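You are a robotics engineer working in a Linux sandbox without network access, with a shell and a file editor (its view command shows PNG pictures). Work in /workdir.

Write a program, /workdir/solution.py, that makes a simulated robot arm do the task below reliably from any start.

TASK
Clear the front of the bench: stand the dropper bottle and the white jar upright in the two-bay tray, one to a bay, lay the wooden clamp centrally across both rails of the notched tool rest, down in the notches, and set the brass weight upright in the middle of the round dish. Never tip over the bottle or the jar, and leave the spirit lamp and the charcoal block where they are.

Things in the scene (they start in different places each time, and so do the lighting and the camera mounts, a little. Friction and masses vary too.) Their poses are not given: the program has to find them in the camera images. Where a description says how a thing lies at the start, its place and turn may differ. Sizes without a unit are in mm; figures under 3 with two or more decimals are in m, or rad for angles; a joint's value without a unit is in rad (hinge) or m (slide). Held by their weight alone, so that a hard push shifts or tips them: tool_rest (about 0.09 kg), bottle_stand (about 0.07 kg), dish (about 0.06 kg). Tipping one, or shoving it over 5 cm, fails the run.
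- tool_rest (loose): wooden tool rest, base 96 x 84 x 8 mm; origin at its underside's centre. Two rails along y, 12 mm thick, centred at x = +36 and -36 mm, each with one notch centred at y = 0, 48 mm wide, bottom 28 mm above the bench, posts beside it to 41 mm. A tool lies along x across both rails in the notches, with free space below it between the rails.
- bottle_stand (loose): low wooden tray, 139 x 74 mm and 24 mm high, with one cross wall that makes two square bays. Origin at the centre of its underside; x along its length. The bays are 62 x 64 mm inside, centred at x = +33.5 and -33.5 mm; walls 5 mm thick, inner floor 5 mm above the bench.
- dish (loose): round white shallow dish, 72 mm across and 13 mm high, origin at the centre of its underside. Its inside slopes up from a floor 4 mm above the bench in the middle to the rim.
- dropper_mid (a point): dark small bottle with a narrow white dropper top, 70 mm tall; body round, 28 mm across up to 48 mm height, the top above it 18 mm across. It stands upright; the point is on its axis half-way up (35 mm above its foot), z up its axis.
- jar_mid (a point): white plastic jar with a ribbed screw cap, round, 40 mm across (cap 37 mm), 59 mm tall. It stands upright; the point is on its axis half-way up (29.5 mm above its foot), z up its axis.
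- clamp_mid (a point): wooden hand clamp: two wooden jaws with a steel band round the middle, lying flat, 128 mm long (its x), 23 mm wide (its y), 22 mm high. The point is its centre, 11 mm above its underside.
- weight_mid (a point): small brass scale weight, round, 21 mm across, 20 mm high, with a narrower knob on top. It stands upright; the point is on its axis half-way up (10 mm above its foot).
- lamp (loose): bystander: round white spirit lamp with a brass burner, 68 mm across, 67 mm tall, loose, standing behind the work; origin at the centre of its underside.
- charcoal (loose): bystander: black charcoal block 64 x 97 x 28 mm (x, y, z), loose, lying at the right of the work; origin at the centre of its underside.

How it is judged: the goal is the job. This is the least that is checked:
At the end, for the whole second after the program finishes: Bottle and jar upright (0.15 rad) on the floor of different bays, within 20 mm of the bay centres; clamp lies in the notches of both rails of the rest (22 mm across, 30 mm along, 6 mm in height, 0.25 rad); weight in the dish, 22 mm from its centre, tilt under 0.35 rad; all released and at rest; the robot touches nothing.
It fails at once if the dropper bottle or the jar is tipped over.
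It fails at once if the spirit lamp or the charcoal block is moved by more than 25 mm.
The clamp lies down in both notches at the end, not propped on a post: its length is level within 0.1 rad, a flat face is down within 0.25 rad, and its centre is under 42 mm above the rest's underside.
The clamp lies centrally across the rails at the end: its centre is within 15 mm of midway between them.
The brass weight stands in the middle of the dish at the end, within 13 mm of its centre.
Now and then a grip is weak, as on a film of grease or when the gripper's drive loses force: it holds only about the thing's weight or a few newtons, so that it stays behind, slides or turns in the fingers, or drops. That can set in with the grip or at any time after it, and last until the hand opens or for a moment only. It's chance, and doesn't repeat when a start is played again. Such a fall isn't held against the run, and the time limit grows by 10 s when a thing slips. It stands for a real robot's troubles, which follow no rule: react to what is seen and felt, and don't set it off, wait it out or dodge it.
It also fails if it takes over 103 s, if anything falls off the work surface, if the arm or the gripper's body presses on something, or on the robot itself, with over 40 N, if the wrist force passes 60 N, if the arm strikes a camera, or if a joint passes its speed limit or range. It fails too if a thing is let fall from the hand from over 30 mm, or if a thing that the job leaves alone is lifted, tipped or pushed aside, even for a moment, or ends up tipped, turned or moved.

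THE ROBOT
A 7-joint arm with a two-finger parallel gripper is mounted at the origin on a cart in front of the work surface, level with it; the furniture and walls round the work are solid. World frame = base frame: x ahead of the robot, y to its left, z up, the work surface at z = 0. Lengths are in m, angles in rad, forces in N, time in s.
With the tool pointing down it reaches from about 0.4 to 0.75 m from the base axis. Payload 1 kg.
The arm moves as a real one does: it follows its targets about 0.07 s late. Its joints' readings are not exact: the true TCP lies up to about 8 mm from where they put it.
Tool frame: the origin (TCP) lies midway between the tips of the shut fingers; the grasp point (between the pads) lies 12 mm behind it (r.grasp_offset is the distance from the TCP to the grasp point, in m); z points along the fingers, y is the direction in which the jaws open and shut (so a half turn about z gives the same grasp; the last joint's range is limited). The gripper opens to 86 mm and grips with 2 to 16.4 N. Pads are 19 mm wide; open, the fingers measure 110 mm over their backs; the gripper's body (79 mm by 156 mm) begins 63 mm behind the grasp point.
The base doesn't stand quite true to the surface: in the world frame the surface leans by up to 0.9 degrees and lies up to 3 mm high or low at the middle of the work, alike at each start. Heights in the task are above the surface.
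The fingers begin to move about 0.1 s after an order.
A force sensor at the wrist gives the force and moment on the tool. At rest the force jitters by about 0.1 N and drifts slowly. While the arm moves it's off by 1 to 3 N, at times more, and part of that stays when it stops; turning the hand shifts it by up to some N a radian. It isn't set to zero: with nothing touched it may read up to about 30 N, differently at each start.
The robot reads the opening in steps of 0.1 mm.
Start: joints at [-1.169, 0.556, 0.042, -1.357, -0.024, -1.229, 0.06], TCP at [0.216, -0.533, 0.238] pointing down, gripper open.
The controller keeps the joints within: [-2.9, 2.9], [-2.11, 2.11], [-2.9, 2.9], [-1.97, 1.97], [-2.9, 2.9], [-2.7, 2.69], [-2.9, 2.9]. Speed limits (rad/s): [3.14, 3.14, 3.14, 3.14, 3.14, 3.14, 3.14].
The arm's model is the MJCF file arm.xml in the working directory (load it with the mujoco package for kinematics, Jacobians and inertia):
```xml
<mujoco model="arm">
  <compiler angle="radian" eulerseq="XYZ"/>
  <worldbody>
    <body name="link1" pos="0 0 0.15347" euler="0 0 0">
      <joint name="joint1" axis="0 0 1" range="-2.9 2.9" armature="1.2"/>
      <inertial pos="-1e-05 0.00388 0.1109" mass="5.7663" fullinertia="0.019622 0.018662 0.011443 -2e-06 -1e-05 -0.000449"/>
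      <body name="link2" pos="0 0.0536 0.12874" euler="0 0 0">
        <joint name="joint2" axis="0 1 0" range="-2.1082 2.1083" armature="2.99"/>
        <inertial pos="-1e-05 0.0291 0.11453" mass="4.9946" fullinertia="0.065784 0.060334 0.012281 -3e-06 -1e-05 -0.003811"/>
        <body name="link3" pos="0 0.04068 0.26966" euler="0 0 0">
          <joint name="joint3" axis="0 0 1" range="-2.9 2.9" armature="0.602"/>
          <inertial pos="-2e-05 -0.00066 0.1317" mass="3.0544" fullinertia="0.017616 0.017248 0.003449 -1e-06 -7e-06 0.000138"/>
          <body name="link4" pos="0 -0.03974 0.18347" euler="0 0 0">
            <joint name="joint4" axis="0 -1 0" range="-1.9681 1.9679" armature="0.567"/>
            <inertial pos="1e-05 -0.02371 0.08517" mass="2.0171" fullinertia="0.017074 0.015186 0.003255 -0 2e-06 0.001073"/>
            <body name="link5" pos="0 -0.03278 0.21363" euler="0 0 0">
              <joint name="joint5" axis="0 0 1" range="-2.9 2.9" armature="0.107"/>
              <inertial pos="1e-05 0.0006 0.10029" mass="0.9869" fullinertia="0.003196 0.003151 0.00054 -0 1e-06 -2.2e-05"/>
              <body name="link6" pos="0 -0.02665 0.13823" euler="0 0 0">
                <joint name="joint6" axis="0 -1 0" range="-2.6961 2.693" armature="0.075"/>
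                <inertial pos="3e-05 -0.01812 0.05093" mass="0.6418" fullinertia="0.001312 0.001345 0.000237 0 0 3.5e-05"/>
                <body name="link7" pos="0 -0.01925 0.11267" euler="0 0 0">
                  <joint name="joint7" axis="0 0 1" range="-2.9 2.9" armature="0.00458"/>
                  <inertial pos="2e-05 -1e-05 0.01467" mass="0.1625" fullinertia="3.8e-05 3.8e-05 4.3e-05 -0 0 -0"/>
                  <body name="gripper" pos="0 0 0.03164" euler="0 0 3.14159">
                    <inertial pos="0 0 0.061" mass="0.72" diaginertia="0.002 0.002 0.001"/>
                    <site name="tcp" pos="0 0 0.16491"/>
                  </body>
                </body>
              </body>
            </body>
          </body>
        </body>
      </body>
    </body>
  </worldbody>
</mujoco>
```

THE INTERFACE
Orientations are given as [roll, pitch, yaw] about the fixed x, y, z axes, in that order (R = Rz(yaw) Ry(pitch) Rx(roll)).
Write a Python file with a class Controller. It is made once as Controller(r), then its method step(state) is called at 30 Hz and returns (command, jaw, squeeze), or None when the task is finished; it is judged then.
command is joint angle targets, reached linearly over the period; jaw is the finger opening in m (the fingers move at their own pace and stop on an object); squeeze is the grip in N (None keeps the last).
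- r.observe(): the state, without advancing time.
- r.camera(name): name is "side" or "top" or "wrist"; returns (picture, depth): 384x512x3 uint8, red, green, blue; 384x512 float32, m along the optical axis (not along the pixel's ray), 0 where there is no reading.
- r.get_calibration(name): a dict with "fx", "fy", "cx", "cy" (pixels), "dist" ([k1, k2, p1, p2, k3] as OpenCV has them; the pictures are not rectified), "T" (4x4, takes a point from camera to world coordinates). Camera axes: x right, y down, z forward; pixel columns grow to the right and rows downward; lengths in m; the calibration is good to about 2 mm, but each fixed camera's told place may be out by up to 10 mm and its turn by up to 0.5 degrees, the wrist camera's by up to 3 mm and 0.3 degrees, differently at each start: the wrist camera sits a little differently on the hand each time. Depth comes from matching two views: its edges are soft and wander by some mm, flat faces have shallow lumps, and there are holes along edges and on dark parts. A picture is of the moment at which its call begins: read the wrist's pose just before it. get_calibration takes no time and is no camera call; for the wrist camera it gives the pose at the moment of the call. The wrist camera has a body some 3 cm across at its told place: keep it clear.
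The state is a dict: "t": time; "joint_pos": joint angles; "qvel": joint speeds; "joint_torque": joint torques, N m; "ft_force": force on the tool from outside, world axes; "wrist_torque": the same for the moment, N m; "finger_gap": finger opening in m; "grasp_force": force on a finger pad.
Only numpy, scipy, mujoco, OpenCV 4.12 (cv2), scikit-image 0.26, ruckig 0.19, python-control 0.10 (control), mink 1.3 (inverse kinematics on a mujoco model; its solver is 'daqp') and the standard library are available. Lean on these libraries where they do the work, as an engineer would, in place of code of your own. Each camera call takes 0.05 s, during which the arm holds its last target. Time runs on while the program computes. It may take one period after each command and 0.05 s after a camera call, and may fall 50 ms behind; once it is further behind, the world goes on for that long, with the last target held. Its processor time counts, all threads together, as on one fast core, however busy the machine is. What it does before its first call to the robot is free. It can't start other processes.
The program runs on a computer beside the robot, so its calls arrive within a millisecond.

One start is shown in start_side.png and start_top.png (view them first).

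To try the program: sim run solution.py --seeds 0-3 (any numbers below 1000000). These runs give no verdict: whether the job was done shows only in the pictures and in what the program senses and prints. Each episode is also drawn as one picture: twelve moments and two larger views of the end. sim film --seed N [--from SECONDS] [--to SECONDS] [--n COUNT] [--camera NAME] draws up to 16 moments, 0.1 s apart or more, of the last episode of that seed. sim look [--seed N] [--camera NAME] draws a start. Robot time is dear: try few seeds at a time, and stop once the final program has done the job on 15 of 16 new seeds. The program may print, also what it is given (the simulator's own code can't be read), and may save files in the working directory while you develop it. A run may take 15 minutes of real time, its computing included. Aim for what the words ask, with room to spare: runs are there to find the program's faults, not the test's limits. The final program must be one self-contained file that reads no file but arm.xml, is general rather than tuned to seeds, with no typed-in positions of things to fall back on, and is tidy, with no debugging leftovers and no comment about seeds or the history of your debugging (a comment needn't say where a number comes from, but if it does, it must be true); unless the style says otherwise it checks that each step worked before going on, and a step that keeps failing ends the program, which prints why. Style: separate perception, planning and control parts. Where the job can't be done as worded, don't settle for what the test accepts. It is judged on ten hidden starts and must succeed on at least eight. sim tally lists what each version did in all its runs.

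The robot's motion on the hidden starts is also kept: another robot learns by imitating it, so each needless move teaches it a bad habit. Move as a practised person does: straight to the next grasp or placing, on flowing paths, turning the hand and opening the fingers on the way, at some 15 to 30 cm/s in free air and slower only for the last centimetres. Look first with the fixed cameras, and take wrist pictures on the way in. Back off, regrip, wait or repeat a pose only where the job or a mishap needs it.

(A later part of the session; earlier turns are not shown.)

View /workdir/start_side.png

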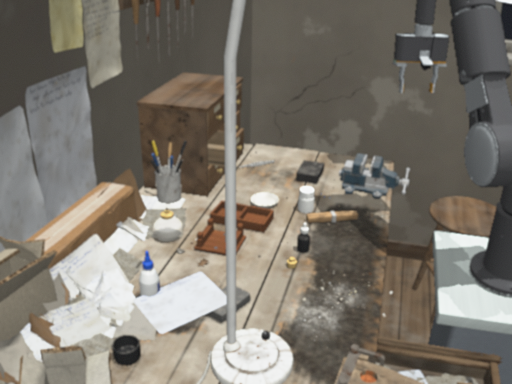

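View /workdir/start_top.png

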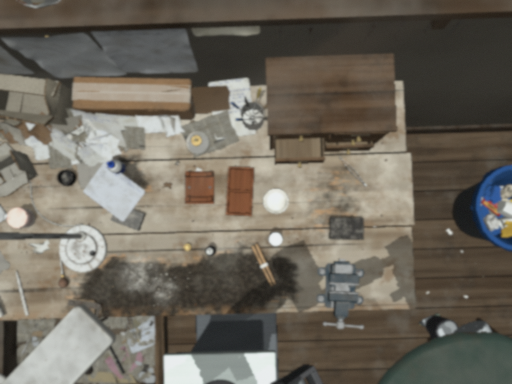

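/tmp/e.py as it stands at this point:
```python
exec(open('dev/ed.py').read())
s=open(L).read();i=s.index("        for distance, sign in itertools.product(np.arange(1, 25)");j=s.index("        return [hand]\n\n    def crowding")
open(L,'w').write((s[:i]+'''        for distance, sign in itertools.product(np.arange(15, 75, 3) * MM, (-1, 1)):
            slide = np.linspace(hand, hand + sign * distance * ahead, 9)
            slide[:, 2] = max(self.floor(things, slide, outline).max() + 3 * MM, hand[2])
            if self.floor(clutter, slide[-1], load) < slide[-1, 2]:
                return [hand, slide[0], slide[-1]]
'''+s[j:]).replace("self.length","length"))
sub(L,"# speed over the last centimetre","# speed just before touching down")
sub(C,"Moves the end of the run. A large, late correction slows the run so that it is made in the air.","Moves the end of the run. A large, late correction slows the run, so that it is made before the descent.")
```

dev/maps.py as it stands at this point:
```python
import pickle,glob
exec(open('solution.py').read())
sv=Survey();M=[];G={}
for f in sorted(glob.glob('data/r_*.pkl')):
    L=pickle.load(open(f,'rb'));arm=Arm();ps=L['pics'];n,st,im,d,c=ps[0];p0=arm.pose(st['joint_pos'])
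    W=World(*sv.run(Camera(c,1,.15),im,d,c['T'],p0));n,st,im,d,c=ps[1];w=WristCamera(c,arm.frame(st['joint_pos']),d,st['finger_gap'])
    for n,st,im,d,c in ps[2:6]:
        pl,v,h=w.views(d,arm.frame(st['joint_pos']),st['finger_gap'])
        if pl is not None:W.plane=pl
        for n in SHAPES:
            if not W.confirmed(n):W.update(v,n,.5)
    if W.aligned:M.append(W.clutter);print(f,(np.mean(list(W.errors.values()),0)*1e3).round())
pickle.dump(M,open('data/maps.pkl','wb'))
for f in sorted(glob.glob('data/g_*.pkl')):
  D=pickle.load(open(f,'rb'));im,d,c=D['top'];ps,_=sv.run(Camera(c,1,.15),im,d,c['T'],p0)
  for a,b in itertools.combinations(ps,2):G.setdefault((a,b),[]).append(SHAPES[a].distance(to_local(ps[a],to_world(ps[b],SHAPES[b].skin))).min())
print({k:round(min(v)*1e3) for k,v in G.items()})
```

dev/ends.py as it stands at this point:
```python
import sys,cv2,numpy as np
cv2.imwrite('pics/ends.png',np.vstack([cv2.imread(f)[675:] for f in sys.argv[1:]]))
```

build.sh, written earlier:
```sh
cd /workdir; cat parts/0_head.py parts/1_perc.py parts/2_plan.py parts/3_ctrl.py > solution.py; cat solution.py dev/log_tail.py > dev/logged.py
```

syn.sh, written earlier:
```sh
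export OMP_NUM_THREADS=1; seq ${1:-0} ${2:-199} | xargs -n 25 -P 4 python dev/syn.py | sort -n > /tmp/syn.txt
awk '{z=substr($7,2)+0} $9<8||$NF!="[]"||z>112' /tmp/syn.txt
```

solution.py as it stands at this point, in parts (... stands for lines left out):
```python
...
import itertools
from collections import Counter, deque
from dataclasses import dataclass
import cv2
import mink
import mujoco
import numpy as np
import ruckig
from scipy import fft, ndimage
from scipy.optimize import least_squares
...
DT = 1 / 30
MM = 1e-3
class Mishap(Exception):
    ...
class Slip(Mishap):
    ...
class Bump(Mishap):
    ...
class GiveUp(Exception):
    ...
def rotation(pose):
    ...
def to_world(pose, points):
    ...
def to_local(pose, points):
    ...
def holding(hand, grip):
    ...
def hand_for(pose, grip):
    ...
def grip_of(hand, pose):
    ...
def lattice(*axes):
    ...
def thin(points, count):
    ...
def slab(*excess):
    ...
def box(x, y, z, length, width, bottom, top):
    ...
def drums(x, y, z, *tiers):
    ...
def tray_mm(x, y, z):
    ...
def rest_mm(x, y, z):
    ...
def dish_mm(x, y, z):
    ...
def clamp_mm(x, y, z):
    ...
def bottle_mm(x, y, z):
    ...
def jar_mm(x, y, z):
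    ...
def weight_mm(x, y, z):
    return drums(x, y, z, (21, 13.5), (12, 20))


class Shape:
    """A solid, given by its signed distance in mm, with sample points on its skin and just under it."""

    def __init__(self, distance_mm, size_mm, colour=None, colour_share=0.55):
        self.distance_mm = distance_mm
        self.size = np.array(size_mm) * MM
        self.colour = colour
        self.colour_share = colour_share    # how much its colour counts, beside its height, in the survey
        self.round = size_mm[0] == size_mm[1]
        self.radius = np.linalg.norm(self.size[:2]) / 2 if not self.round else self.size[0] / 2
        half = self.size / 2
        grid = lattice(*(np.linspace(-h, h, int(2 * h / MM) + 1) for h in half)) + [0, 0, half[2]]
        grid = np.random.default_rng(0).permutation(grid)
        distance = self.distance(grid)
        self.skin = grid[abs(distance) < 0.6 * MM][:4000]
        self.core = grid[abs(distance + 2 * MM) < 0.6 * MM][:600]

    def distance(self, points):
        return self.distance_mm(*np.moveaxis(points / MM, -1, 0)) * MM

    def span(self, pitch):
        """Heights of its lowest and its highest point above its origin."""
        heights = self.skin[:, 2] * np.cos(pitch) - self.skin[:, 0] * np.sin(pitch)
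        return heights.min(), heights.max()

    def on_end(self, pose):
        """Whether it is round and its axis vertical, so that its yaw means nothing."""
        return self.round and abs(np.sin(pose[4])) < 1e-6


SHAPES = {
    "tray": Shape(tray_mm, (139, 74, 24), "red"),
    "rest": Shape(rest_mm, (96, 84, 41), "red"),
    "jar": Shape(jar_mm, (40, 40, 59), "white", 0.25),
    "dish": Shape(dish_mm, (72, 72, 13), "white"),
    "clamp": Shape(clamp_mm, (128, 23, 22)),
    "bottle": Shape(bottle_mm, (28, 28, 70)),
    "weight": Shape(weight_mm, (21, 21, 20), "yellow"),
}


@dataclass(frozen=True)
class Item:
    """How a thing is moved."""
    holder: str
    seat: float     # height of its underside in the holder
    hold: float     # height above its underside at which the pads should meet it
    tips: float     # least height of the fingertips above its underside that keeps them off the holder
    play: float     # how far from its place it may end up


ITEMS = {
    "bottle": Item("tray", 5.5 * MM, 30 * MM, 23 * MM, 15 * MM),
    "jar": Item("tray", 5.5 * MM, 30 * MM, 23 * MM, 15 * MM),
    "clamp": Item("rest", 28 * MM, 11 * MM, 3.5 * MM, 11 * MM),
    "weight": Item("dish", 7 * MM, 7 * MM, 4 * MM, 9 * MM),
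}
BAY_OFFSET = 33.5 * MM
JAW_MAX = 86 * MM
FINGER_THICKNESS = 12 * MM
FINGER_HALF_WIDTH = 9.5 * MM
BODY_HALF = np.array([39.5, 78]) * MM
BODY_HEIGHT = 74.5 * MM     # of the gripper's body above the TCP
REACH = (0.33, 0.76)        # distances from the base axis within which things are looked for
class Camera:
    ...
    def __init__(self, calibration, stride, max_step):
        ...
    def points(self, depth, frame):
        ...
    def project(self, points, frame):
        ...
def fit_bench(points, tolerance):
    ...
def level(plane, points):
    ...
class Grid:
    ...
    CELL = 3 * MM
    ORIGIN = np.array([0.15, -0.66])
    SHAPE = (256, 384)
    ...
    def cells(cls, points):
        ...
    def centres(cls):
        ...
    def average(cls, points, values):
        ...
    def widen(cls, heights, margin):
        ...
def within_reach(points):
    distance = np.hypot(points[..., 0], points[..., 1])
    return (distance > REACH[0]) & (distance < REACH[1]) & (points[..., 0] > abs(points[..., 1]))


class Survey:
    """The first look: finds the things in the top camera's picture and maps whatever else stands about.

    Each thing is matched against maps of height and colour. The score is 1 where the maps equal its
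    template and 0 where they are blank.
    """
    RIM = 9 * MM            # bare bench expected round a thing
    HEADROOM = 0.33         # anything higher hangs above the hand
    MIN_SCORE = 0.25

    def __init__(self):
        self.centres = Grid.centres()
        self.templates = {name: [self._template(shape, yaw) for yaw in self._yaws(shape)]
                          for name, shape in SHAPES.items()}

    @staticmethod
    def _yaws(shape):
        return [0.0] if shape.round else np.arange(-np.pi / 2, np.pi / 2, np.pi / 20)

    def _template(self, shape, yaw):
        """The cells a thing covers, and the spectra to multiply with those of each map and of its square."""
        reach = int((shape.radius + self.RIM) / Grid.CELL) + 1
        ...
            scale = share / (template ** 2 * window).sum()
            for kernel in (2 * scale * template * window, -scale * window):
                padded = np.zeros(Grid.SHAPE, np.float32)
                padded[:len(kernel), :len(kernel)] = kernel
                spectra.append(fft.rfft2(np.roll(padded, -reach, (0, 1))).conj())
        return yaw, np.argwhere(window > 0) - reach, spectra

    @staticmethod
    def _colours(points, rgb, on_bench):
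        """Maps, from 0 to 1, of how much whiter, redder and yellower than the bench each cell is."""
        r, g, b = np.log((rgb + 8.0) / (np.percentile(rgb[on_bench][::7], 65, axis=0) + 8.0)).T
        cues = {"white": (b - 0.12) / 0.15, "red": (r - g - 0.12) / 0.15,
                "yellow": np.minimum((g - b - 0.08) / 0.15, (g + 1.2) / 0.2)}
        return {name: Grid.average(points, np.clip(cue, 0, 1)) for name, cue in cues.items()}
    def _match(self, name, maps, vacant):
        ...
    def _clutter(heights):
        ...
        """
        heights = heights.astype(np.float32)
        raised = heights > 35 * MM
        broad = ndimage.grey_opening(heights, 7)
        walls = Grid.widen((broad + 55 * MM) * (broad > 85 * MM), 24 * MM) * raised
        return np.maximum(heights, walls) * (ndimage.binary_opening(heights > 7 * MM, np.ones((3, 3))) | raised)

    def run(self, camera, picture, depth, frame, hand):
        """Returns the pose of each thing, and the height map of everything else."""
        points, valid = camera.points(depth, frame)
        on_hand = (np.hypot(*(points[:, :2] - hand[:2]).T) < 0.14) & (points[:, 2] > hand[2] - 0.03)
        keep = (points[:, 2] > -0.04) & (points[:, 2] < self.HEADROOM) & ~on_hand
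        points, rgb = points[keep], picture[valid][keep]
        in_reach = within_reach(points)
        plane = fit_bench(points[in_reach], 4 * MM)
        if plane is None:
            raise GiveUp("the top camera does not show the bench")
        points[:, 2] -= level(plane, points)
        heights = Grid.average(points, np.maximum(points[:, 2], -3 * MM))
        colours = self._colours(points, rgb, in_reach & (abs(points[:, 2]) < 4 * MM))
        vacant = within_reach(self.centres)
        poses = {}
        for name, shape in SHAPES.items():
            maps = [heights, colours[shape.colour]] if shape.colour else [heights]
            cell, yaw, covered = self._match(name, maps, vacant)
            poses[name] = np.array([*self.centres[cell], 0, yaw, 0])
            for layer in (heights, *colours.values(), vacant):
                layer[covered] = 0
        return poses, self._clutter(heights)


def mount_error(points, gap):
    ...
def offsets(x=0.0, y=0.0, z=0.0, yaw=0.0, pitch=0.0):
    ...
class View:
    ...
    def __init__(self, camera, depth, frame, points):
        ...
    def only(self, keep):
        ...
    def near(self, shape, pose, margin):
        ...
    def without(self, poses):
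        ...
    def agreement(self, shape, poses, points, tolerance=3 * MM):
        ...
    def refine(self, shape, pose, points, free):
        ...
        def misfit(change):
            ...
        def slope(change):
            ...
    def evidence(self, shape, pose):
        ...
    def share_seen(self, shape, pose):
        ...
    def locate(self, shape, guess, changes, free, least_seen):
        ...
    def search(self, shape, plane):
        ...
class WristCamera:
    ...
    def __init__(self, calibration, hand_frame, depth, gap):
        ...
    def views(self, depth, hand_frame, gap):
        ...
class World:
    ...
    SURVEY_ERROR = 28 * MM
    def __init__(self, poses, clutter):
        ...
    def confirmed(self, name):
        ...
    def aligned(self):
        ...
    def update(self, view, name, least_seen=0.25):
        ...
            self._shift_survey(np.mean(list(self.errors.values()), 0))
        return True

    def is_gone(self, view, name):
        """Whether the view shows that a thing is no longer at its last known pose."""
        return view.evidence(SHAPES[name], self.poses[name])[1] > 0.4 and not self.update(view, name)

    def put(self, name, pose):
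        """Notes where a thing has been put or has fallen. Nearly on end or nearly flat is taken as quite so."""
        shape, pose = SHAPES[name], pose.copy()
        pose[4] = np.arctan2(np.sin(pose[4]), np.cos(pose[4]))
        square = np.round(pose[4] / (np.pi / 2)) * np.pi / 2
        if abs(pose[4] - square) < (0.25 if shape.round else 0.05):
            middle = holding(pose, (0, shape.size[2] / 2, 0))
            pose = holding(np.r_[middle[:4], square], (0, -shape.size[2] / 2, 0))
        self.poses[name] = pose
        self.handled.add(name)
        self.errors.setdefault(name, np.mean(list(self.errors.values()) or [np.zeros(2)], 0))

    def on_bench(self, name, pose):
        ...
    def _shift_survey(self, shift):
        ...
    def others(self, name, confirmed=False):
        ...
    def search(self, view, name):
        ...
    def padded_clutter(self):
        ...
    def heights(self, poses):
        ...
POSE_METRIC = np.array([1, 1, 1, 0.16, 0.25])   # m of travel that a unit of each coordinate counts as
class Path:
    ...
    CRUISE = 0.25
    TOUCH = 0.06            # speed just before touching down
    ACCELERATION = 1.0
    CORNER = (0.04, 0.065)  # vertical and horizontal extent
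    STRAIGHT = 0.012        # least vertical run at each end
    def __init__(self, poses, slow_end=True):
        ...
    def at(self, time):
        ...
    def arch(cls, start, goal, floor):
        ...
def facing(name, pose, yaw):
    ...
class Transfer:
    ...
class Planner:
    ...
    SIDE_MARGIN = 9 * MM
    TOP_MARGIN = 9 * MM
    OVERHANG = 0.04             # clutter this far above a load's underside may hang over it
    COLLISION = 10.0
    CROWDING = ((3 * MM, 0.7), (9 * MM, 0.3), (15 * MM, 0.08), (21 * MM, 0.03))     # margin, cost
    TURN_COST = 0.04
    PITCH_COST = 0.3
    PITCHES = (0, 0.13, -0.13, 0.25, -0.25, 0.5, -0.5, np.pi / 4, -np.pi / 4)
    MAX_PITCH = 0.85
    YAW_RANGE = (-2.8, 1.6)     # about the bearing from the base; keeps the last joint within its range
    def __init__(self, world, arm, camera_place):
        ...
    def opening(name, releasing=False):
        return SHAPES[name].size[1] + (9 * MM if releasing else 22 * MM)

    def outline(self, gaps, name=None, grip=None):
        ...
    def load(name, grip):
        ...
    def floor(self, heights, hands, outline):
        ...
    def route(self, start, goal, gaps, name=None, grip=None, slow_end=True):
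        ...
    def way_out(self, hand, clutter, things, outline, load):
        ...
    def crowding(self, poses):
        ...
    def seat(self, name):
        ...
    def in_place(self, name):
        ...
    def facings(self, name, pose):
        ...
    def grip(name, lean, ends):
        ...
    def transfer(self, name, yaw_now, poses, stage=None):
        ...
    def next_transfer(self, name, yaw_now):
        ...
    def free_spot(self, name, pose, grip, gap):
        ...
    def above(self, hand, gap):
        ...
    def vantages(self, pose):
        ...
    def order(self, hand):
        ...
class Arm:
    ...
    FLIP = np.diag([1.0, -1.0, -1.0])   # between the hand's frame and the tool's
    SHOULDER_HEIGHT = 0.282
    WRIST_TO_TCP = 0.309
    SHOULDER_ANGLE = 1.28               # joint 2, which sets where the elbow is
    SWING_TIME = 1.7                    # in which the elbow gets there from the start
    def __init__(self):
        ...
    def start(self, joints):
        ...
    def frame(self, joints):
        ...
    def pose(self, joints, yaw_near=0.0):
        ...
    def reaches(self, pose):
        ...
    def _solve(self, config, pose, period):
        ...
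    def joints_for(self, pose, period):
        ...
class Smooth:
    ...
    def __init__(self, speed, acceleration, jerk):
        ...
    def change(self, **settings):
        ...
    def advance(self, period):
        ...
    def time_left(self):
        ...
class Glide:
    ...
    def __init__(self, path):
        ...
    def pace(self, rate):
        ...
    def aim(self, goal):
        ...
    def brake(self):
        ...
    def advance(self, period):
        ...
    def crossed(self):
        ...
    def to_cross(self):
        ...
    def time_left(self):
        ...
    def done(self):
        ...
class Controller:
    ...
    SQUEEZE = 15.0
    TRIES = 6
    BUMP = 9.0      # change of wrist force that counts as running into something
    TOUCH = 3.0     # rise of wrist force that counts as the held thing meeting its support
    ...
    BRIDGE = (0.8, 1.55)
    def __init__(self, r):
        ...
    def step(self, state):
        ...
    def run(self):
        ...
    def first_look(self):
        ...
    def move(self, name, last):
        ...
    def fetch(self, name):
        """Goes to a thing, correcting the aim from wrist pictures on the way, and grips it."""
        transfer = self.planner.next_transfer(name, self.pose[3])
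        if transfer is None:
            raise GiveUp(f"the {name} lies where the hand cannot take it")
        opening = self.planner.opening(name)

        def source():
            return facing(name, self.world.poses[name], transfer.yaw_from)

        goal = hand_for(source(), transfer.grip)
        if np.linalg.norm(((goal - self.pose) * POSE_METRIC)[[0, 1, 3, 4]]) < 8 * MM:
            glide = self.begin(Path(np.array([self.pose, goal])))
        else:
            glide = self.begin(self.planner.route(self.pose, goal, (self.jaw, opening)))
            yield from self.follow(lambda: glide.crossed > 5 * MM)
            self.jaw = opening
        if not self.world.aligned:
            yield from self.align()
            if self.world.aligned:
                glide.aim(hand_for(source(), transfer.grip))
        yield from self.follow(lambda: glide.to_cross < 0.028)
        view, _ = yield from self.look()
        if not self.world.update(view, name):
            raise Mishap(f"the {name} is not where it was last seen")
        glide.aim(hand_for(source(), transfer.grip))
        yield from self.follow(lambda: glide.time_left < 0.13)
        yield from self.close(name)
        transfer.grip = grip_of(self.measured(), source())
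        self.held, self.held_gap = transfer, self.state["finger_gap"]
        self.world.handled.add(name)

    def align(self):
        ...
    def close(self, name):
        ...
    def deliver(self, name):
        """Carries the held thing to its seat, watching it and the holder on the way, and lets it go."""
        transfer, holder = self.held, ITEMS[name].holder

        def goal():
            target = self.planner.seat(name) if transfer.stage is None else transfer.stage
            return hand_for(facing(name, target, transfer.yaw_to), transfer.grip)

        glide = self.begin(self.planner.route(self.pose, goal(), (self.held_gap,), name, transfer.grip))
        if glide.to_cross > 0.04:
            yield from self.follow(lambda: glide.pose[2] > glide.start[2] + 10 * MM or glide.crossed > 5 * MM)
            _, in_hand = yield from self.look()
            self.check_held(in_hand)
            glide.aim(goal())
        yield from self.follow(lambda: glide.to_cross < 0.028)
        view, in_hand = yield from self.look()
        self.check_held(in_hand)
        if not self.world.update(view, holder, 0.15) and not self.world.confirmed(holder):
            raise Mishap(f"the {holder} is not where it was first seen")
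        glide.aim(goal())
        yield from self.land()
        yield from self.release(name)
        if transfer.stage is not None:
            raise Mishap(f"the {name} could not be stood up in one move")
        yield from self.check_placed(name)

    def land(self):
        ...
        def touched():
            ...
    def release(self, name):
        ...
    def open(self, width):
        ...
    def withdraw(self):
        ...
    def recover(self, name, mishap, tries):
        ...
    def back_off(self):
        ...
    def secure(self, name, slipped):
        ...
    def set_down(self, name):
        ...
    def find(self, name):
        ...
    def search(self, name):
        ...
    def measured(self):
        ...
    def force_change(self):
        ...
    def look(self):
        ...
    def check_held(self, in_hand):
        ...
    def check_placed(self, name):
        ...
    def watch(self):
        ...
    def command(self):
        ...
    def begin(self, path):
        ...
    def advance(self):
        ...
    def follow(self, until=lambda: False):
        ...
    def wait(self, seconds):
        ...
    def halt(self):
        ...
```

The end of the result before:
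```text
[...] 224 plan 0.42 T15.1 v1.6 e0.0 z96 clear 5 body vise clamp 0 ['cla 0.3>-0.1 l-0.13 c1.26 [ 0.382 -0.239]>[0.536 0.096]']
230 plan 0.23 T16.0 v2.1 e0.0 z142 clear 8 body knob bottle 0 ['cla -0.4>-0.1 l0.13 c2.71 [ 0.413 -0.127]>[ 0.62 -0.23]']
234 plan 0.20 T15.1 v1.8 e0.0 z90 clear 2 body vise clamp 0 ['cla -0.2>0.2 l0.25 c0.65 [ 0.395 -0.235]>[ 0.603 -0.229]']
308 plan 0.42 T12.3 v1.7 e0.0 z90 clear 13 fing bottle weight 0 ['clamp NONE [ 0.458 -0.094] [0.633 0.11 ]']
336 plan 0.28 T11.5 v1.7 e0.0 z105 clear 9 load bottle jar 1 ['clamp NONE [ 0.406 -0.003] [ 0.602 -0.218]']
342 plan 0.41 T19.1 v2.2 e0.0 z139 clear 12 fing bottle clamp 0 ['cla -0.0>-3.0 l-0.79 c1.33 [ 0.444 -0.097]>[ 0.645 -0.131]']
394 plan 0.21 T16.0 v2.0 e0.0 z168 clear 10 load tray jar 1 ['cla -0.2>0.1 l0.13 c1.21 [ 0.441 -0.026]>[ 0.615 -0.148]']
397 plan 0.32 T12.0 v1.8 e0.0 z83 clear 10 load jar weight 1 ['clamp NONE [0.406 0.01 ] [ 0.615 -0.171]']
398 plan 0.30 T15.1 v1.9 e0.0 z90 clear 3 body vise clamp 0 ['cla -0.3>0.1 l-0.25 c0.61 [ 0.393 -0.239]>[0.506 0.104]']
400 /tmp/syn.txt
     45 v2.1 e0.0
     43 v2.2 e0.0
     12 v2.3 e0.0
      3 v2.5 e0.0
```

```bash
cd /workdir && cat > /tmp/e.py <<'E'
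exec(open('dev/ed.py').read())
s=open(P).read();i=s.index("    @staticmethod\n    def _clutter");j=s.index("    def run(self, camera, picture")
open(P,'w').write(s[:i]+'''    def _clutter(self, heights):
        """The map less the bench's lumps and the low slivers that soft depth edges leave round the things.

        A broad, high face may be the floor of an open drawer, whose walls are too thin for the camera to
        show. Walls are assumed there, out to its edge.
        """
        raised = heights > 35 * MM
        solid = raised | ndimage.binary_opening(heights > 7 * MM, np.ones((3, 3)))
        face = ndimage.binary_opening(heights > 85 * MM, np.ones((7, 7)))
        walls = self.WALL_HEIGHT * raised * Grid.widen(face.astype(np.float32), 24 * MM)
        return np.maximum(heights * solid, walls).astype(np.float32)

'''+s[j:])
sub(P,"    MIN_SCORE = 0.25\n","    WALL_HEIGHT = 0.152\n    MIN_SCORE = 0.25\n")
E
python /tmp/e.py; sh dev/build.sh; OMP_NUM_THREADS=1 python dev/maps.py >/dev/null; sh dev/syn.sh 0 399 >/dev/null; awk '{z=substr($7,2)+0} $9<6||/NONE/||z>125' /tmp/syn.txt; grep -c -e '-3\.[0-9]' -e '-2\.[6-9]' /tmp/syn.txt
cat > /tmp/c9.py <<'E'
exec(open('solution.py').read())
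np.set_printoptions(precision=2,suppress=True,linewidth=190)
for p in (0,.25,-.25):
 for r,b in((.41,0),(.41,.3),(.41,-.55),(.5,0),(.62,-.35),(.66,.15)):
  a=Arm();q=np.array([-1.169,.556,.042,-1.357,-.024,-1.229,.06]);a.start(q);s=a.pose(q);g=np.array([r*np.cos(b),r*np.sin(b),.02,b,p])
  for t in np.linspace(0,1.2,100).clip(0,1):q=a.joints_for(s+t*(g-s),DT)
  print(p,r,b,q)
E
python /tmp/c9.py
```

```text
1 plan 0.17 T15.1 v2.2 e0.0 z161 clear 9 fing rest jar 0 []
59 plan 0.45 T14.9 v2.0 e0.0 z92 clear 3 fing rest clamp 0 ['cla 0.4>0.0 l-0.25 c0.59 [ 0.428 -0.099]>[ 0.501 -0.17 ]', 'wei 0.8>0.0 l0.50 c0.49 [ 0.378 -0.208]>[ 0.624 -0.215]']
75 plan 0.28 T15.6 v1.8 e0.0 z92 clear 5 body vise clamp 0 ['cla -0.0>0.1 l-0.25 c0.59 [ 0.383 -0.239]>[ 0.51  -0.086]']
115 plan 0.24 T13.9 v1.9 e0.0 z86 clear 4 fing rest clamp 0 []
166 plan 0.21 T14.5 v2.0 e0.0 z96 clear -1 body vise clamp 0 ['cla -0.1>0.2 l0.00 c1.17 [ 0.379 -0.238]>[ 0.522 -0.13 ]']
170 plan 0.48 T15.0 v2.2 e0.0 z91 clear 3 body vise clamp 0 ['cla -0.3>0.1 l-0.13 c0.54 [ 0.382 -0.23 ]>[0.543 0.069]', 'wei 0.0>0.0 l0.25 c0.59 [ 0.425 -0.138]>[ 0.622 -0.225]']
176 plan 0.34 T15.0 v1.7 e0.0 z92 clear 3 fing tray clamp 0 ['cla 0.1>-0.1 l0.00 c2.69 [ 0.463 -0.092]>[ 0.594 -0.163]']
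200 plan 0.31 T14.7 v1.8 e0.0 z102 clear 5 body knob bottle 1 ['bot 0.3>0.0 l0.25 c0.63 [ 0.437 -0.205]>[ 0.631 -0.191]']
224 plan 0.46 T15.1 v1.6 e0.0 z96 clear 5 body vise clamp 0 ['cla 0.3>-0.1 l-0.13 c1.26 [ 0.382 -0.239]>[0.536 0.096]']
234 plan 0.22 T15.1 v1.8 e0.0 z90 clear 2 body vise clamp 0 ['cla -0.2>0.2 l0.25 c0.65 [ 0.395 -0.235]>[ 0.603 -0.229]']
281 plan 0.25 T15.1 v2.0 e0.0 z104 clear 2 body vise clamp 0 ['cla -0.3>-0.1 l0.00 c1.19 [ 0.381 -0.231]>[ 0.602 -0.152]']
308 plan 0.44 T12.3 v1.7 e0.0 z90 clear 13 fing bottle weight 0 ['clamp NONE [ 0.458 -0.094] [0.633 0.11 ]']
398 plan 0.34 T15.1 v1.9 e0.0 z90 clear 3 body vise clamp 0 ['cla -0.3>0.1 l-0.25 c0.61 [ 0.393 -0.239]>[0.506 0.104]']
12
0 0.41 0 [ 0.64  1.28 -1.18 -1.8   1.35 -1.14 -1.06]
0 0.41 0.3 [ 0.94  1.28 -1.18 -1.8   1.35 -1.14 -1.06]
0 0.41 -0.55 [ 0.09  1.28 -1.18 -1.8   1.35 -1.14 -1.06]
0 0.5 0 [ 0.55  1.28 -1.11 -1.54  1.23 -1.15 -0.85]
0 0.62 -0.35 [ 0.04  1.28 -0.94 -1.15  1.   -1.16 -0.54]
0 0.66 0.15 [ 0.47  1.28 -0.84 -1.    0.88 -1.18 -0.42]
0.25 0.41 0 [ 0.56  1.28 -1.08 -1.59  1.05 -1.26 -0.8 ]
0.25 0.41 0.3 [ 0.86  1.28 -1.08 -1.59  1.05 -1.26 -0.8 ]
0.25 0.41 -0.55 [ 0.01  1.28 -1.08 -1.59  1.05 -1.26 -0.8 ]
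0.25 0.5 0 [ 0.45  1.28 -0.98 -1.31  0.93 -1.31 -0.6 ]
0.25 0.62 -0.35 [-0.1   1.28 -0.67 -0.88  0.63 -1.41 -0.28]
0.25 0.66 0.15 [ 0.3   1.28 -0.43 -0.71  0.41 -1.46 -0.13]
-0.25 0.41 0 [ 0.67  1.36 -1.31 -1.95  1.7  -1.18 -1.31]
-0.25 0.41 0.3 [ 0.97  1.33 -1.28 -1.95  1.69 -1.15 -1.31]
-0.25 0.41 -0.55 [ 0.12  1.36 -1.3  -1.95  1.7  -1.18 -1.31]
-0.25 0.5 0 [ 0.62  1.28 -1.18 -1.76  1.59 -1.03 -1.15]
-0.25 0.62 -0.35 [ 0.14  1.28 -1.06 -1.39  1.36 -0.97 -0.84]
-0.25 0.66 0.15 [ 0.58  1.28 -1.   -1.26  1.26 -0.96 -0.73]
```

```bash
cd /workdir && cat > /tmp/e.py <<'E'
exec(open('dev/ed.py').read())
sub(H,"    play: float ","    slack: float    # how much wider than it the fingers open to take it\n    play: float ")
sub(H,'"bottle": Item("tray", 5.5 * MM, 30 * MM, 23 * MM, 15 * MM)','"bottle": Item("tray", 5.5 * MM, 30 * MM, 23 * MM, 22 * MM, 15 * MM)')
sub(H,'"jar": Item("tray", 5.5 * MM, 30 * MM, 23 * MM, 15 * MM)','"jar": Item("tray", 5.5 * MM, 30 * MM, 23 * MM, 22 * MM, 15 * MM)')
sub(H,'3.5 * MM, 11 * MM)','3.5 * MM, 16 * MM, 11 * MM)')
sub(H,'4 * MM, 9 * MM)','4 * MM, 22 * MM, 9 * MM)')
sub(L,"(9 * MM if releasing else 22 * MM)","(9 * MM if releasing else ITEMS[name].slack)")
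E
python /tmp/e.py; sh dev/build.sh; sh dev/syn.sh 0 399 >/dev/null; awk '{z=substr($7,2)+0} $9<6||/NONE/||z>125' /tmp/syn.txt; OMP_NUM_THREADS=1 python dev/dry.py | cut -c1-160; md5sum solution.py
```

```text
1 plan 0.17 T15.1 v2.2 e0.0 z161 clear 9 fing rest jar 0 []
59 plan 0.41 T14.8 v2.0 e0.0 z91 clear 5 fing rest clamp 0 ['cla 0.4>0.0 l-0.13 c0.52 [ 0.428 -0.099]>[ 0.501 -0.17 ]', 'wei 0.8>0.0 l0.50 c0.49 [ 0.378 -0.208]>[ 0.624 -0.215]']
75 plan 0.40 T15.0 v1.6 e0.0 z91 clear 5 body vise clamp 0 ['cla -0.0>0.1 l-0.25 c0.61 [ 0.383 -0.239]>[ 0.51  -0.086]']
166 plan 0.26 T14.5 v1.9 e0.0 z96 clear 1 body vise clamp 0 ['cla -0.1>0.2 l-0.13 c0.54 [ 0.379 -0.238]>[ 0.522 -0.13 ]']
170 plan 0.49 T15.0 v2.2 e0.0 z91 clear 3 body vise clamp 0 ['cla -0.3>0.1 l-0.13 c0.54 [ 0.382 -0.23 ]>[0.543 0.069]', 'wei 0.0>0.0 l0.25 c0.59 [ 0.425 -0.138]>[ 0.622 -0.225]']
176 plan 0.35 T15.0 v1.7 e0.0 z92 clear 5 fing tray clamp 0 ['cla 0.1>-0.1 l0.00 c0.49 [ 0.463 -0.092]>[ 0.594 -0.163]']
200 plan 0.31 T14.7 v1.8 e0.0 z102 clear 5 body knob bottle 1 ['bot 0.3>0.0 l0.25 c0.63 [ 0.437 -0.205]>[ 0.631 -0.191]']
224 plan 0.44 T15.1 v1.6 e0.0 z96 clear 5 body vise clamp 0 ['cla 0.3>-0.1 l-0.13 c1.26 [ 0.382 -0.239]>[0.536 0.096]']
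234 plan 0.23 T15.0 v1.8 e0.0 z90 clear 2 body vise clamp 0 ['cla -0.2>0.2 l0.25 c0.65 [ 0.395 -0.235]>[ 0.603 -0.229]']
281 plan 0.25 T15.1 v2.0 e0.0 z104 clear 2 body vise clamp 0 ['cla -0.3>-0.1 l0.00 c1.19 [ 0.381 -0.231]>[ 0.602 -0.152]']
308 plan 0.42 T16.1 v1.7 e0.0 z90 clear 3 fing tray clamp 0 ['cla 0.1>0.1 l0.00 c2.64 [ 0.458 -0.094]>[0.633 0.11 ]']
398 plan 0.35 T15.1 v1.9 e0.0 z90 clear 3 body vise clamp 0 ['cla -0.3>0.1 l-0.25 c0.61 [ 0.393 -0.239]>[0.506 0.104]']
plan 0.22/0.016 T15.6 ['cla 0.5>0.2 l0.00 c0.08', 'bot 0.0>0.0 l0.13 c0.08', 'jar 0.3>0.3 l0.00 c0.01', 'wei 0.3>0.3 l0.00 c0.11'] v 1.69 e 0.0 q4 -1.78 top 0.0
plan 0.04/0.017 T14.6 ['bot 0.3>0.3 l0.13 c0.14', 'cla 0.2>0.0 l0.00 c0.04', 'wei 0.0>0.0 l0.00 c0.00', 'jar 0.0>0.0 l0.00 c0.00'] v 1.8 e 0.0 q4 -1.85 top 0.05
plan 0.08/0.012 T16.1 ['jar -0.5>-0.5 l0.00 c0.04', 'cla -0.2>-0.2 l0.00 c0.08', 'bot 0.0>0.0 l0.00 c0.01', 'wei 0.0>0.0 l0.00 c0.00'] v 1.58 e 0.0 q4 -1.75 top
plan 0.32/0.020 T14.7 ['cla -0.3>-0.2 l-0.25 c0.33', 'wei 0.3>0.3 l0.25 c0.20', 'bot 0.3>0.3 l0.00 c0.00', 'jar 0.3>0.3 l0.00 c0.00'] v 1.87 e 0.0 q4 -1.74 top 
plan 0.09/0.016 T14.9 ['cla 0.0>0.0 l0.00 c0.08', 'bot 0.0>-0.8 l0.13 c0.12', 'wei -0.5>-0.5 l0.00 c0.02', 'jar -0.5>-0.5 l0.00 c0.01'] v 1.71 e 0.0 q4 -1.75 to
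plan 0.06/0.013 T15.7 ['bot -0.5>-0.5 l0.00 c0.04', 'wei -0.5>-0.5 l0.00 c0.01', 'cla 0.0>-0.2 l0.00 c0.03', 'jar 0.0>0.0 l0.00 c0.01'] v 1.68 e 0.0 q4 -1.79 to
plan 0.09/0.013 T17.1 ['jar -0.5>-0.5 l0.00 c0.04', 'bot -0.5>-0.5 l0.00 c0.01', 'wei -0.5>-0.5 l0.00 c0.01', 'cla 0.0>0.0 l0.13 c0.13'] v 1.68 e 0.0 q4 -1.75 t
plan 0.08/0.016 T15.4 ['wei 0.3>0.3 l0.00 c0.06', 'jar 0.3>0.3 l0.00 c0.00', 'bot 0.8>0.8 l0.00 c0.08', 'cla -0.5>0.0 l0.00 c0.10'] v 1.73 e 0.0 q4 -1.73 top 0.
plan 0.12/0.016 T15.5 ['wei 0.8>0.8 l0.00 c0.14', 'cla 0.3>0.2 l0.00 c0.03', 'jar -0.5>-0.5 l0.00 c0.04', 'bot -0.5>-0.5 l0.00 c0.01'] v 1.71 e 0.0 q4 -1.68 top
plan 0.08/0.012 T14.2 ['jar -0.5>-0.5 l0.00 c0.04', 'bot -0.5>-0.5 l0.00 c0.01', 'cla -0.2>0.0 l0.00 c0.02', 'wei 0.0>0.0 l0.00 c0.00'] v 1.67 e 0.0 q4 -1.77 to
plan 0.07/0.013 T14.7 ['cla 0.2>-0.2 l0.00 c0.10', 'bot 0.0>0.0 l0.00 c0.01', 'jar 0.0>0.0 l0.00 c0.00', 'wei 0.0>0.0 l0.00 c0.03'] v 1.78 e 0.0 q4 -1.77 top 0.
plan 0.10/0.013 T16.4 ['jar -0.5>-0.5 l0.00 c0.04', 'bot -0.5>-0.5 l0.00 c0.01', 'cla -0.2>-0.2 l0.00 c0.05', 'wei 0.0>0.0 l0.00 c0.01'] v 1.64 e 0.0 q4 -1.78 t
plan 0.13/0.016 T15.5 ['cla 0.0>-0.2 l0.00 c0.16', 'bot 0.0>0.0 l0.13 c0.11', 'wei 0.0>0.0 l0.00 c0.00', 'jar 0.0>0.0 l0.00 c0.00'] v 1.72 e 0.0 q4 -1.79 top 0.
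plan 0.10/0.015 T15.2 ['cla 0.2>-0.2 l0.00 c0.21', 'bot 0.0>0.0 l0.00 c0.01', 'jar 0.0>0.0 l0.00 c0.00', 'wei 0.0>0.0 l0.00 c0.00'] v 1.65 e 0.0 q4 -1.75 top 0.
plan 0.07/0.017 T15.1 ['wei 0.3>0.3 l0.00 c0.09', 'cla -0.2>0.2 l0.00 c0.03', 'bot 0.0>0.0 l0.13 c0.08', 'jar 0.0>0.0 l0.00 c0.00'] v 1.71 e 0.0 q4 -1.85 top 0.
plan 0.14/0.020 T16.0 ['jar -0.5>-0.5 l0.00 c0.04', 'bot -0.5>-0.5 l0.00 c0.01', 'cla 0.0>0.0 l0.00 c0.05', 'wei 0.0>-1.3 l0.13 c0.17'] v 1.83 e 0.0 q4 -1.81 to
plan 0.04/0.013 T15.6 ['cla 0.2>0.0 l0.00 c0.06', 'wei 0.0>0.0 l0.00 c0.03', 'bot 0.0>-0.5 l0.00 c0.03', 'jar -0.5>-0.5 l0.00 c0.01'] v 1.7 e 0.0 q4 -1.75 top 0
plan 0.07/0.013 T13.8 ['jar -0.8>-0.8 l0.00 c0.05', 'bot -0.5>-0.5 l0.00 c0.02', 'cla 0.0>-0.2 l0.00 c0.03', 'wei 0.0>0.0 l0.00 c0.01'] v 1.7 e 0.0 q4 -1.76 top
plan 0.07/0.017 T16.3 ['wei -0.3>-0.3 l0.00 c0.04', 'jar -0.5>-0.5 l0.13 c0.10', 'bot -0.5>-0.5 l0.00 c0.01', 'cla 0.3>-0.2 l0.00 c0.06'] v 1.68 e 0.0 q4 -1.74 
plan 0.31/0.020 T15.0 ['cla 0.0>-0.2 l-0.25 c0.61', 'bot -0.3>0.0 l0.25 c0.20', 'wei 0.0>0.0 l0.00 c0.03', 'jar 0.0>-0.3 l0.00 c0.01'] v 1.55 e 0.0 q4 -1.90 top
082c31f2b17db26b1aa0bebde9c72b03  solution.py
```

```bash
cd /workdir && cat > dev/val.sh <<'E'
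sim run solution.py --seeds $1 | tee /tmp/o.txt | grep -v drawn; python dev/ends.py $(grep -o '/workdir/pics/film[^ ]*png' /tmp/o.txt)
E
sh dev/val.sh 120-123
```

View /workdir/pics/ends.png

```text
seed 120: ran (19.5 s, 0.13 s of it while the program computed)
  peaks (forces smoothed over 0.04 s; joint_speed as a share of its limit): {'wrist_N': 3.83, 'joint_speed': 0.54}
  printed:
    Done: all four things were seen in their places.
seed 121: ran (19.41 s, 0.44 s of it while the program computed)
  peaks (forces smoothed over 0.04 s; joint_speed as a share of its limit): {'wrist_N': 4.6, 'joint_speed': 0.55}
  printed:
    Done: all four things were seen in their places.
seed 122: ran (20.01 s, 0.17 s of it while the program computed)
  peaks (forces smoothed over 0.04 s; joint_speed as a share of its limit): {'wrist_N': 3.79, 'joint_speed': 0.55}
  printed:
    14.9 s: the clamp is not where it was last seen
    Done: all four things were seen in their places.
seed 123: ran (20.21 s, 0.34 s of it while the program computed)
  peaks (forces smoothed over 0.04 s; joint_speed as a share of its limit): {'wrist_N': 3.83, 'joint_speed': 0.55}
  printed:
    Done: all four things were seen in their places.
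4 run
```

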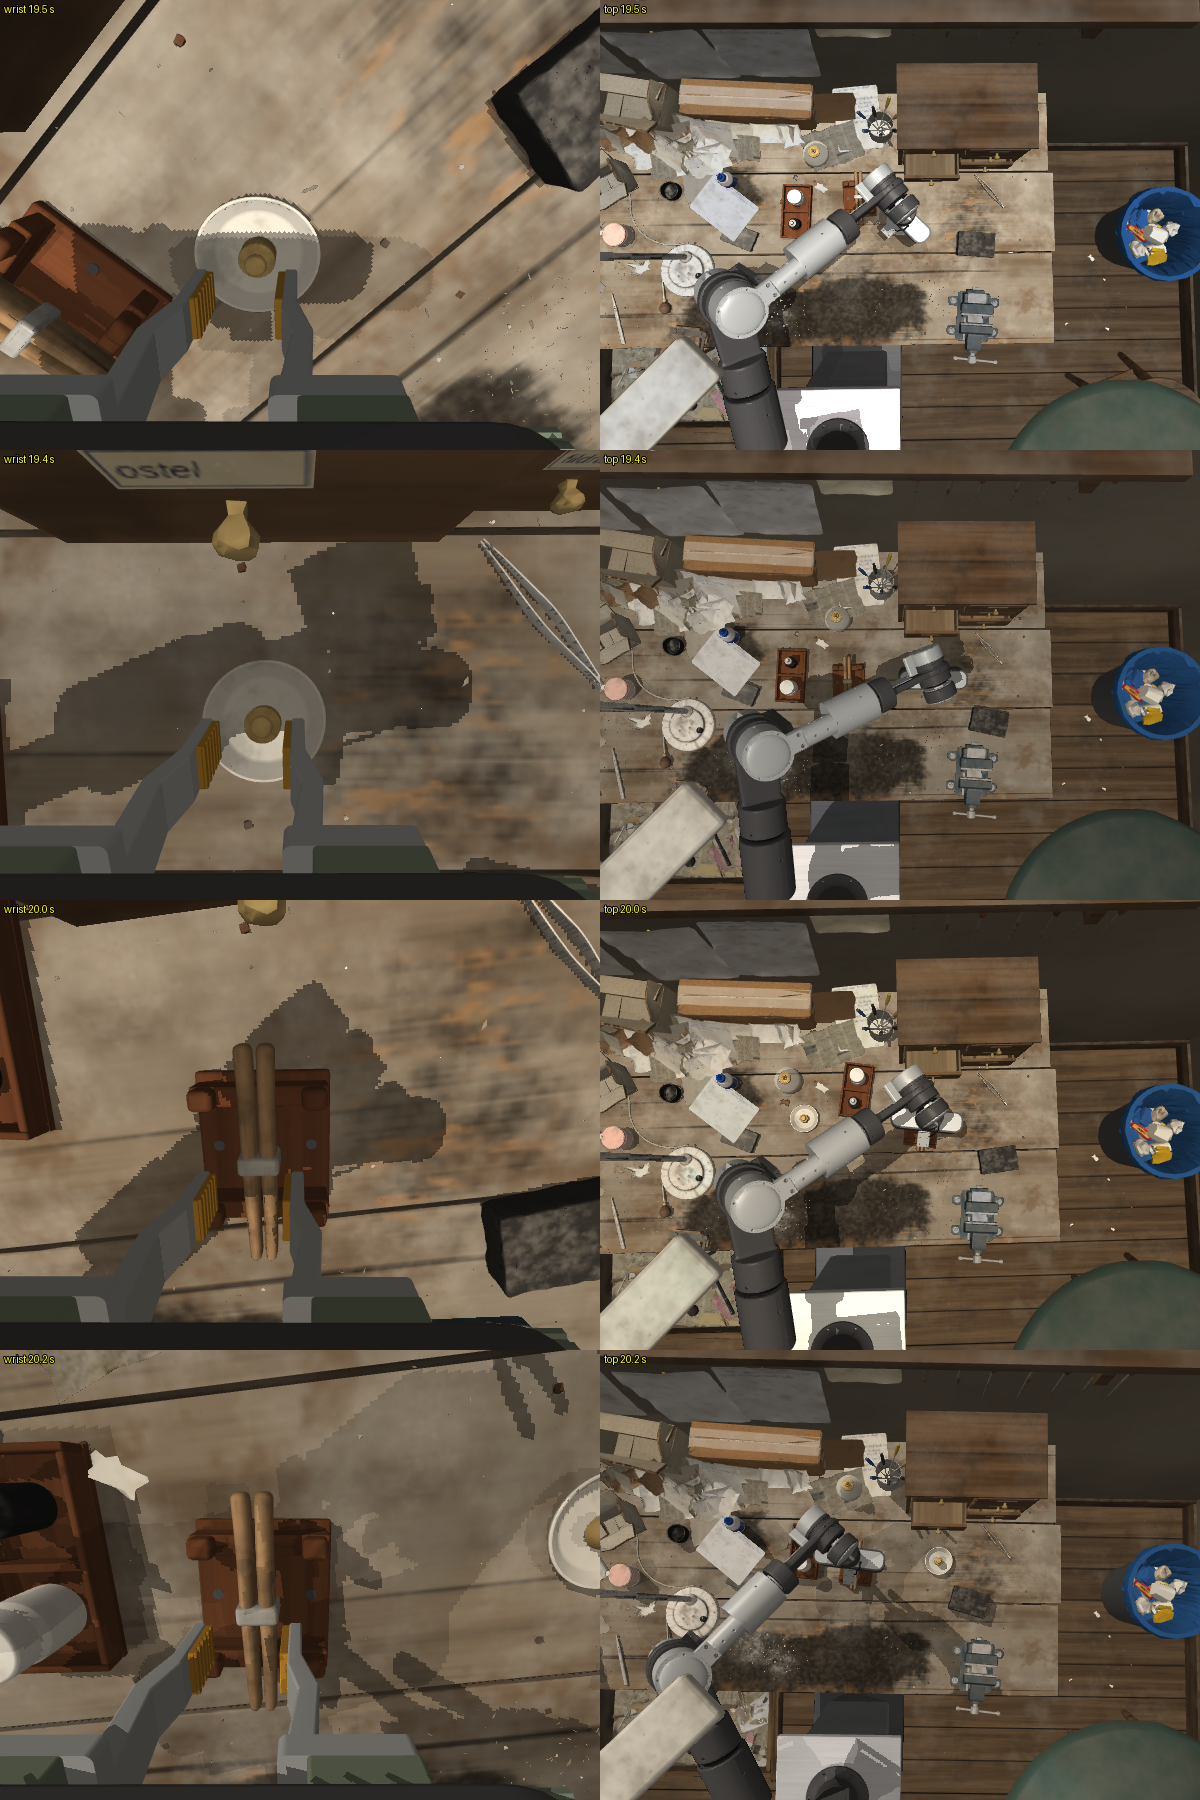

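```bash
cd /workdir && sim film --seed 122 --from 14.6 --to 15.7 --n 12 --camera wrist
```

```bash
cd /workdir && cp $(ls -t pics/part_*_122.png | head -1) pics/a.png
```

View /workdir/pics/a.png

```text
picture: /workdir/pics/part_4_122.png
```

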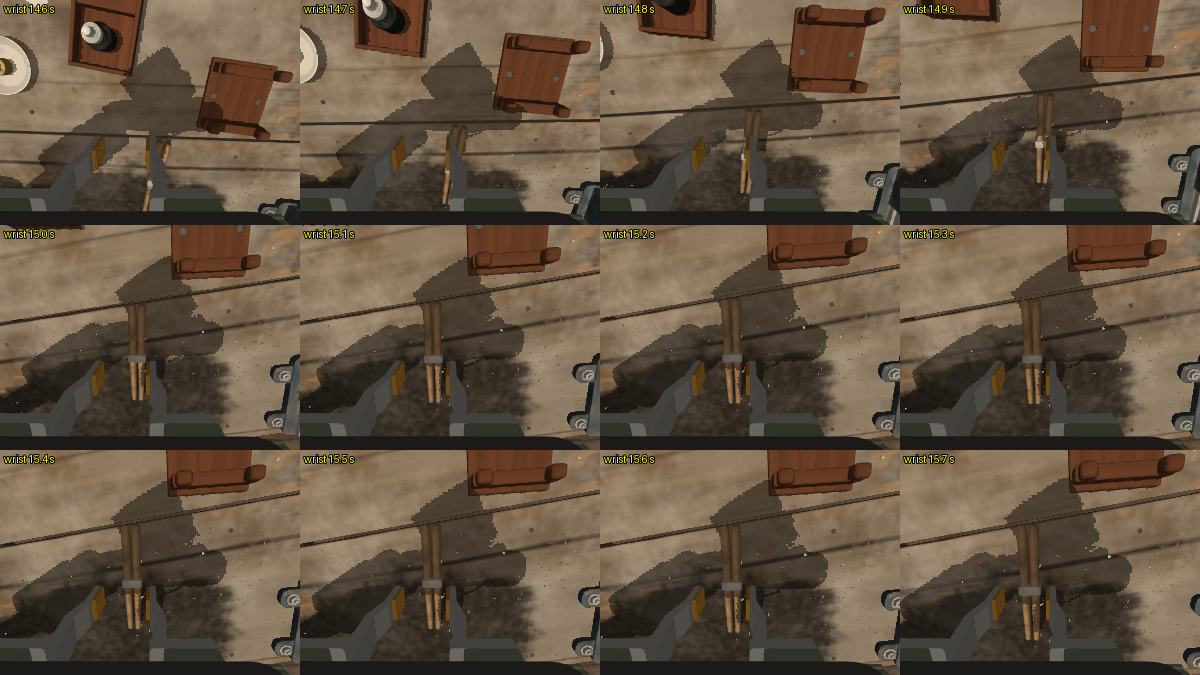

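```bash
cd /workdir && cat > /tmp/e.py <<'E'
exec(open('dev/ed.py').read())
sub(P,'''    def put(self, name, pose):''','''    def verify(self, view, name, least_seen=0.25):
        """Refits a thing, or trusts an earlier wrist picture if it is merely hidden. Returns whether it is there."""
        return self.update(view, name, least_seen) or self.confirmed(name) and not self.is_gone(view, name)

    def put(self, name, pose):''')
sub(C,'''        if not self.world.update(view, name):
            raise Mishap(f"the {name} is not where it was last seen")''','''        if not self.world.verify(view, name):
            raise Mishap(f"the {name} is not where it was last seen")''')
sub(C,'''        if not self.world.update(view, holder, 0.15) and not self.world.confirmed(holder):
            raise Mishap(f"the {holder} is not where it was first seen")''','''        if not self.world.verify(view, holder, 0.15):
            raise Mishap(f"the {holder} is not where it was last seen")''')
E
python /tmp/e.py; sh dev/build.sh; awk 'length>120{print FNR": "length}' solution.py; md5sum solution.py; sh dev/val.sh 130-133
```

View /workdir/pics/ends.png

```text
a6210ee8e5b3c2d4f12e0c11aeeb7b52  solution.py
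seed 130: ran (20.22 s, 0.28 s of it while the program computed)
  peaks (forces smoothed over 0.04 s; joint_speed as a share of its limit): {'wrist_N': 5.88, 'joint_speed': 0.65}
  printed:
    Done: all four things were seen in their places.
seed 131: ran (19.22 s, 0.15 s of it while the program computed)
  peaks (forces smoothed over 0.04 s; joint_speed as a share of its limit): {'wrist_N': 4.74, 'joint_speed': 0.53}
  printed:
    Done: all four things were seen in their places.
seed 132: ran (20.06 s, 0.26 s of it while the program computed)
  peaks (forces smoothed over 0.04 s; joint_speed as a share of its limit): {'wrist_N': 4.91, 'joint_speed': 0.54}
  printed:
    Done: all four things were seen in their places.
seed 133: ran (19.15 s, 0.17 s of it while the program computed)
  peaks (forces smoothed over 0.04 s; joint_speed as a share of its limit): {'wrist_N': 5.2, 'joint_speed': 0.58}
  printed:
    Done: all four things were seen in their places.
4 run
```

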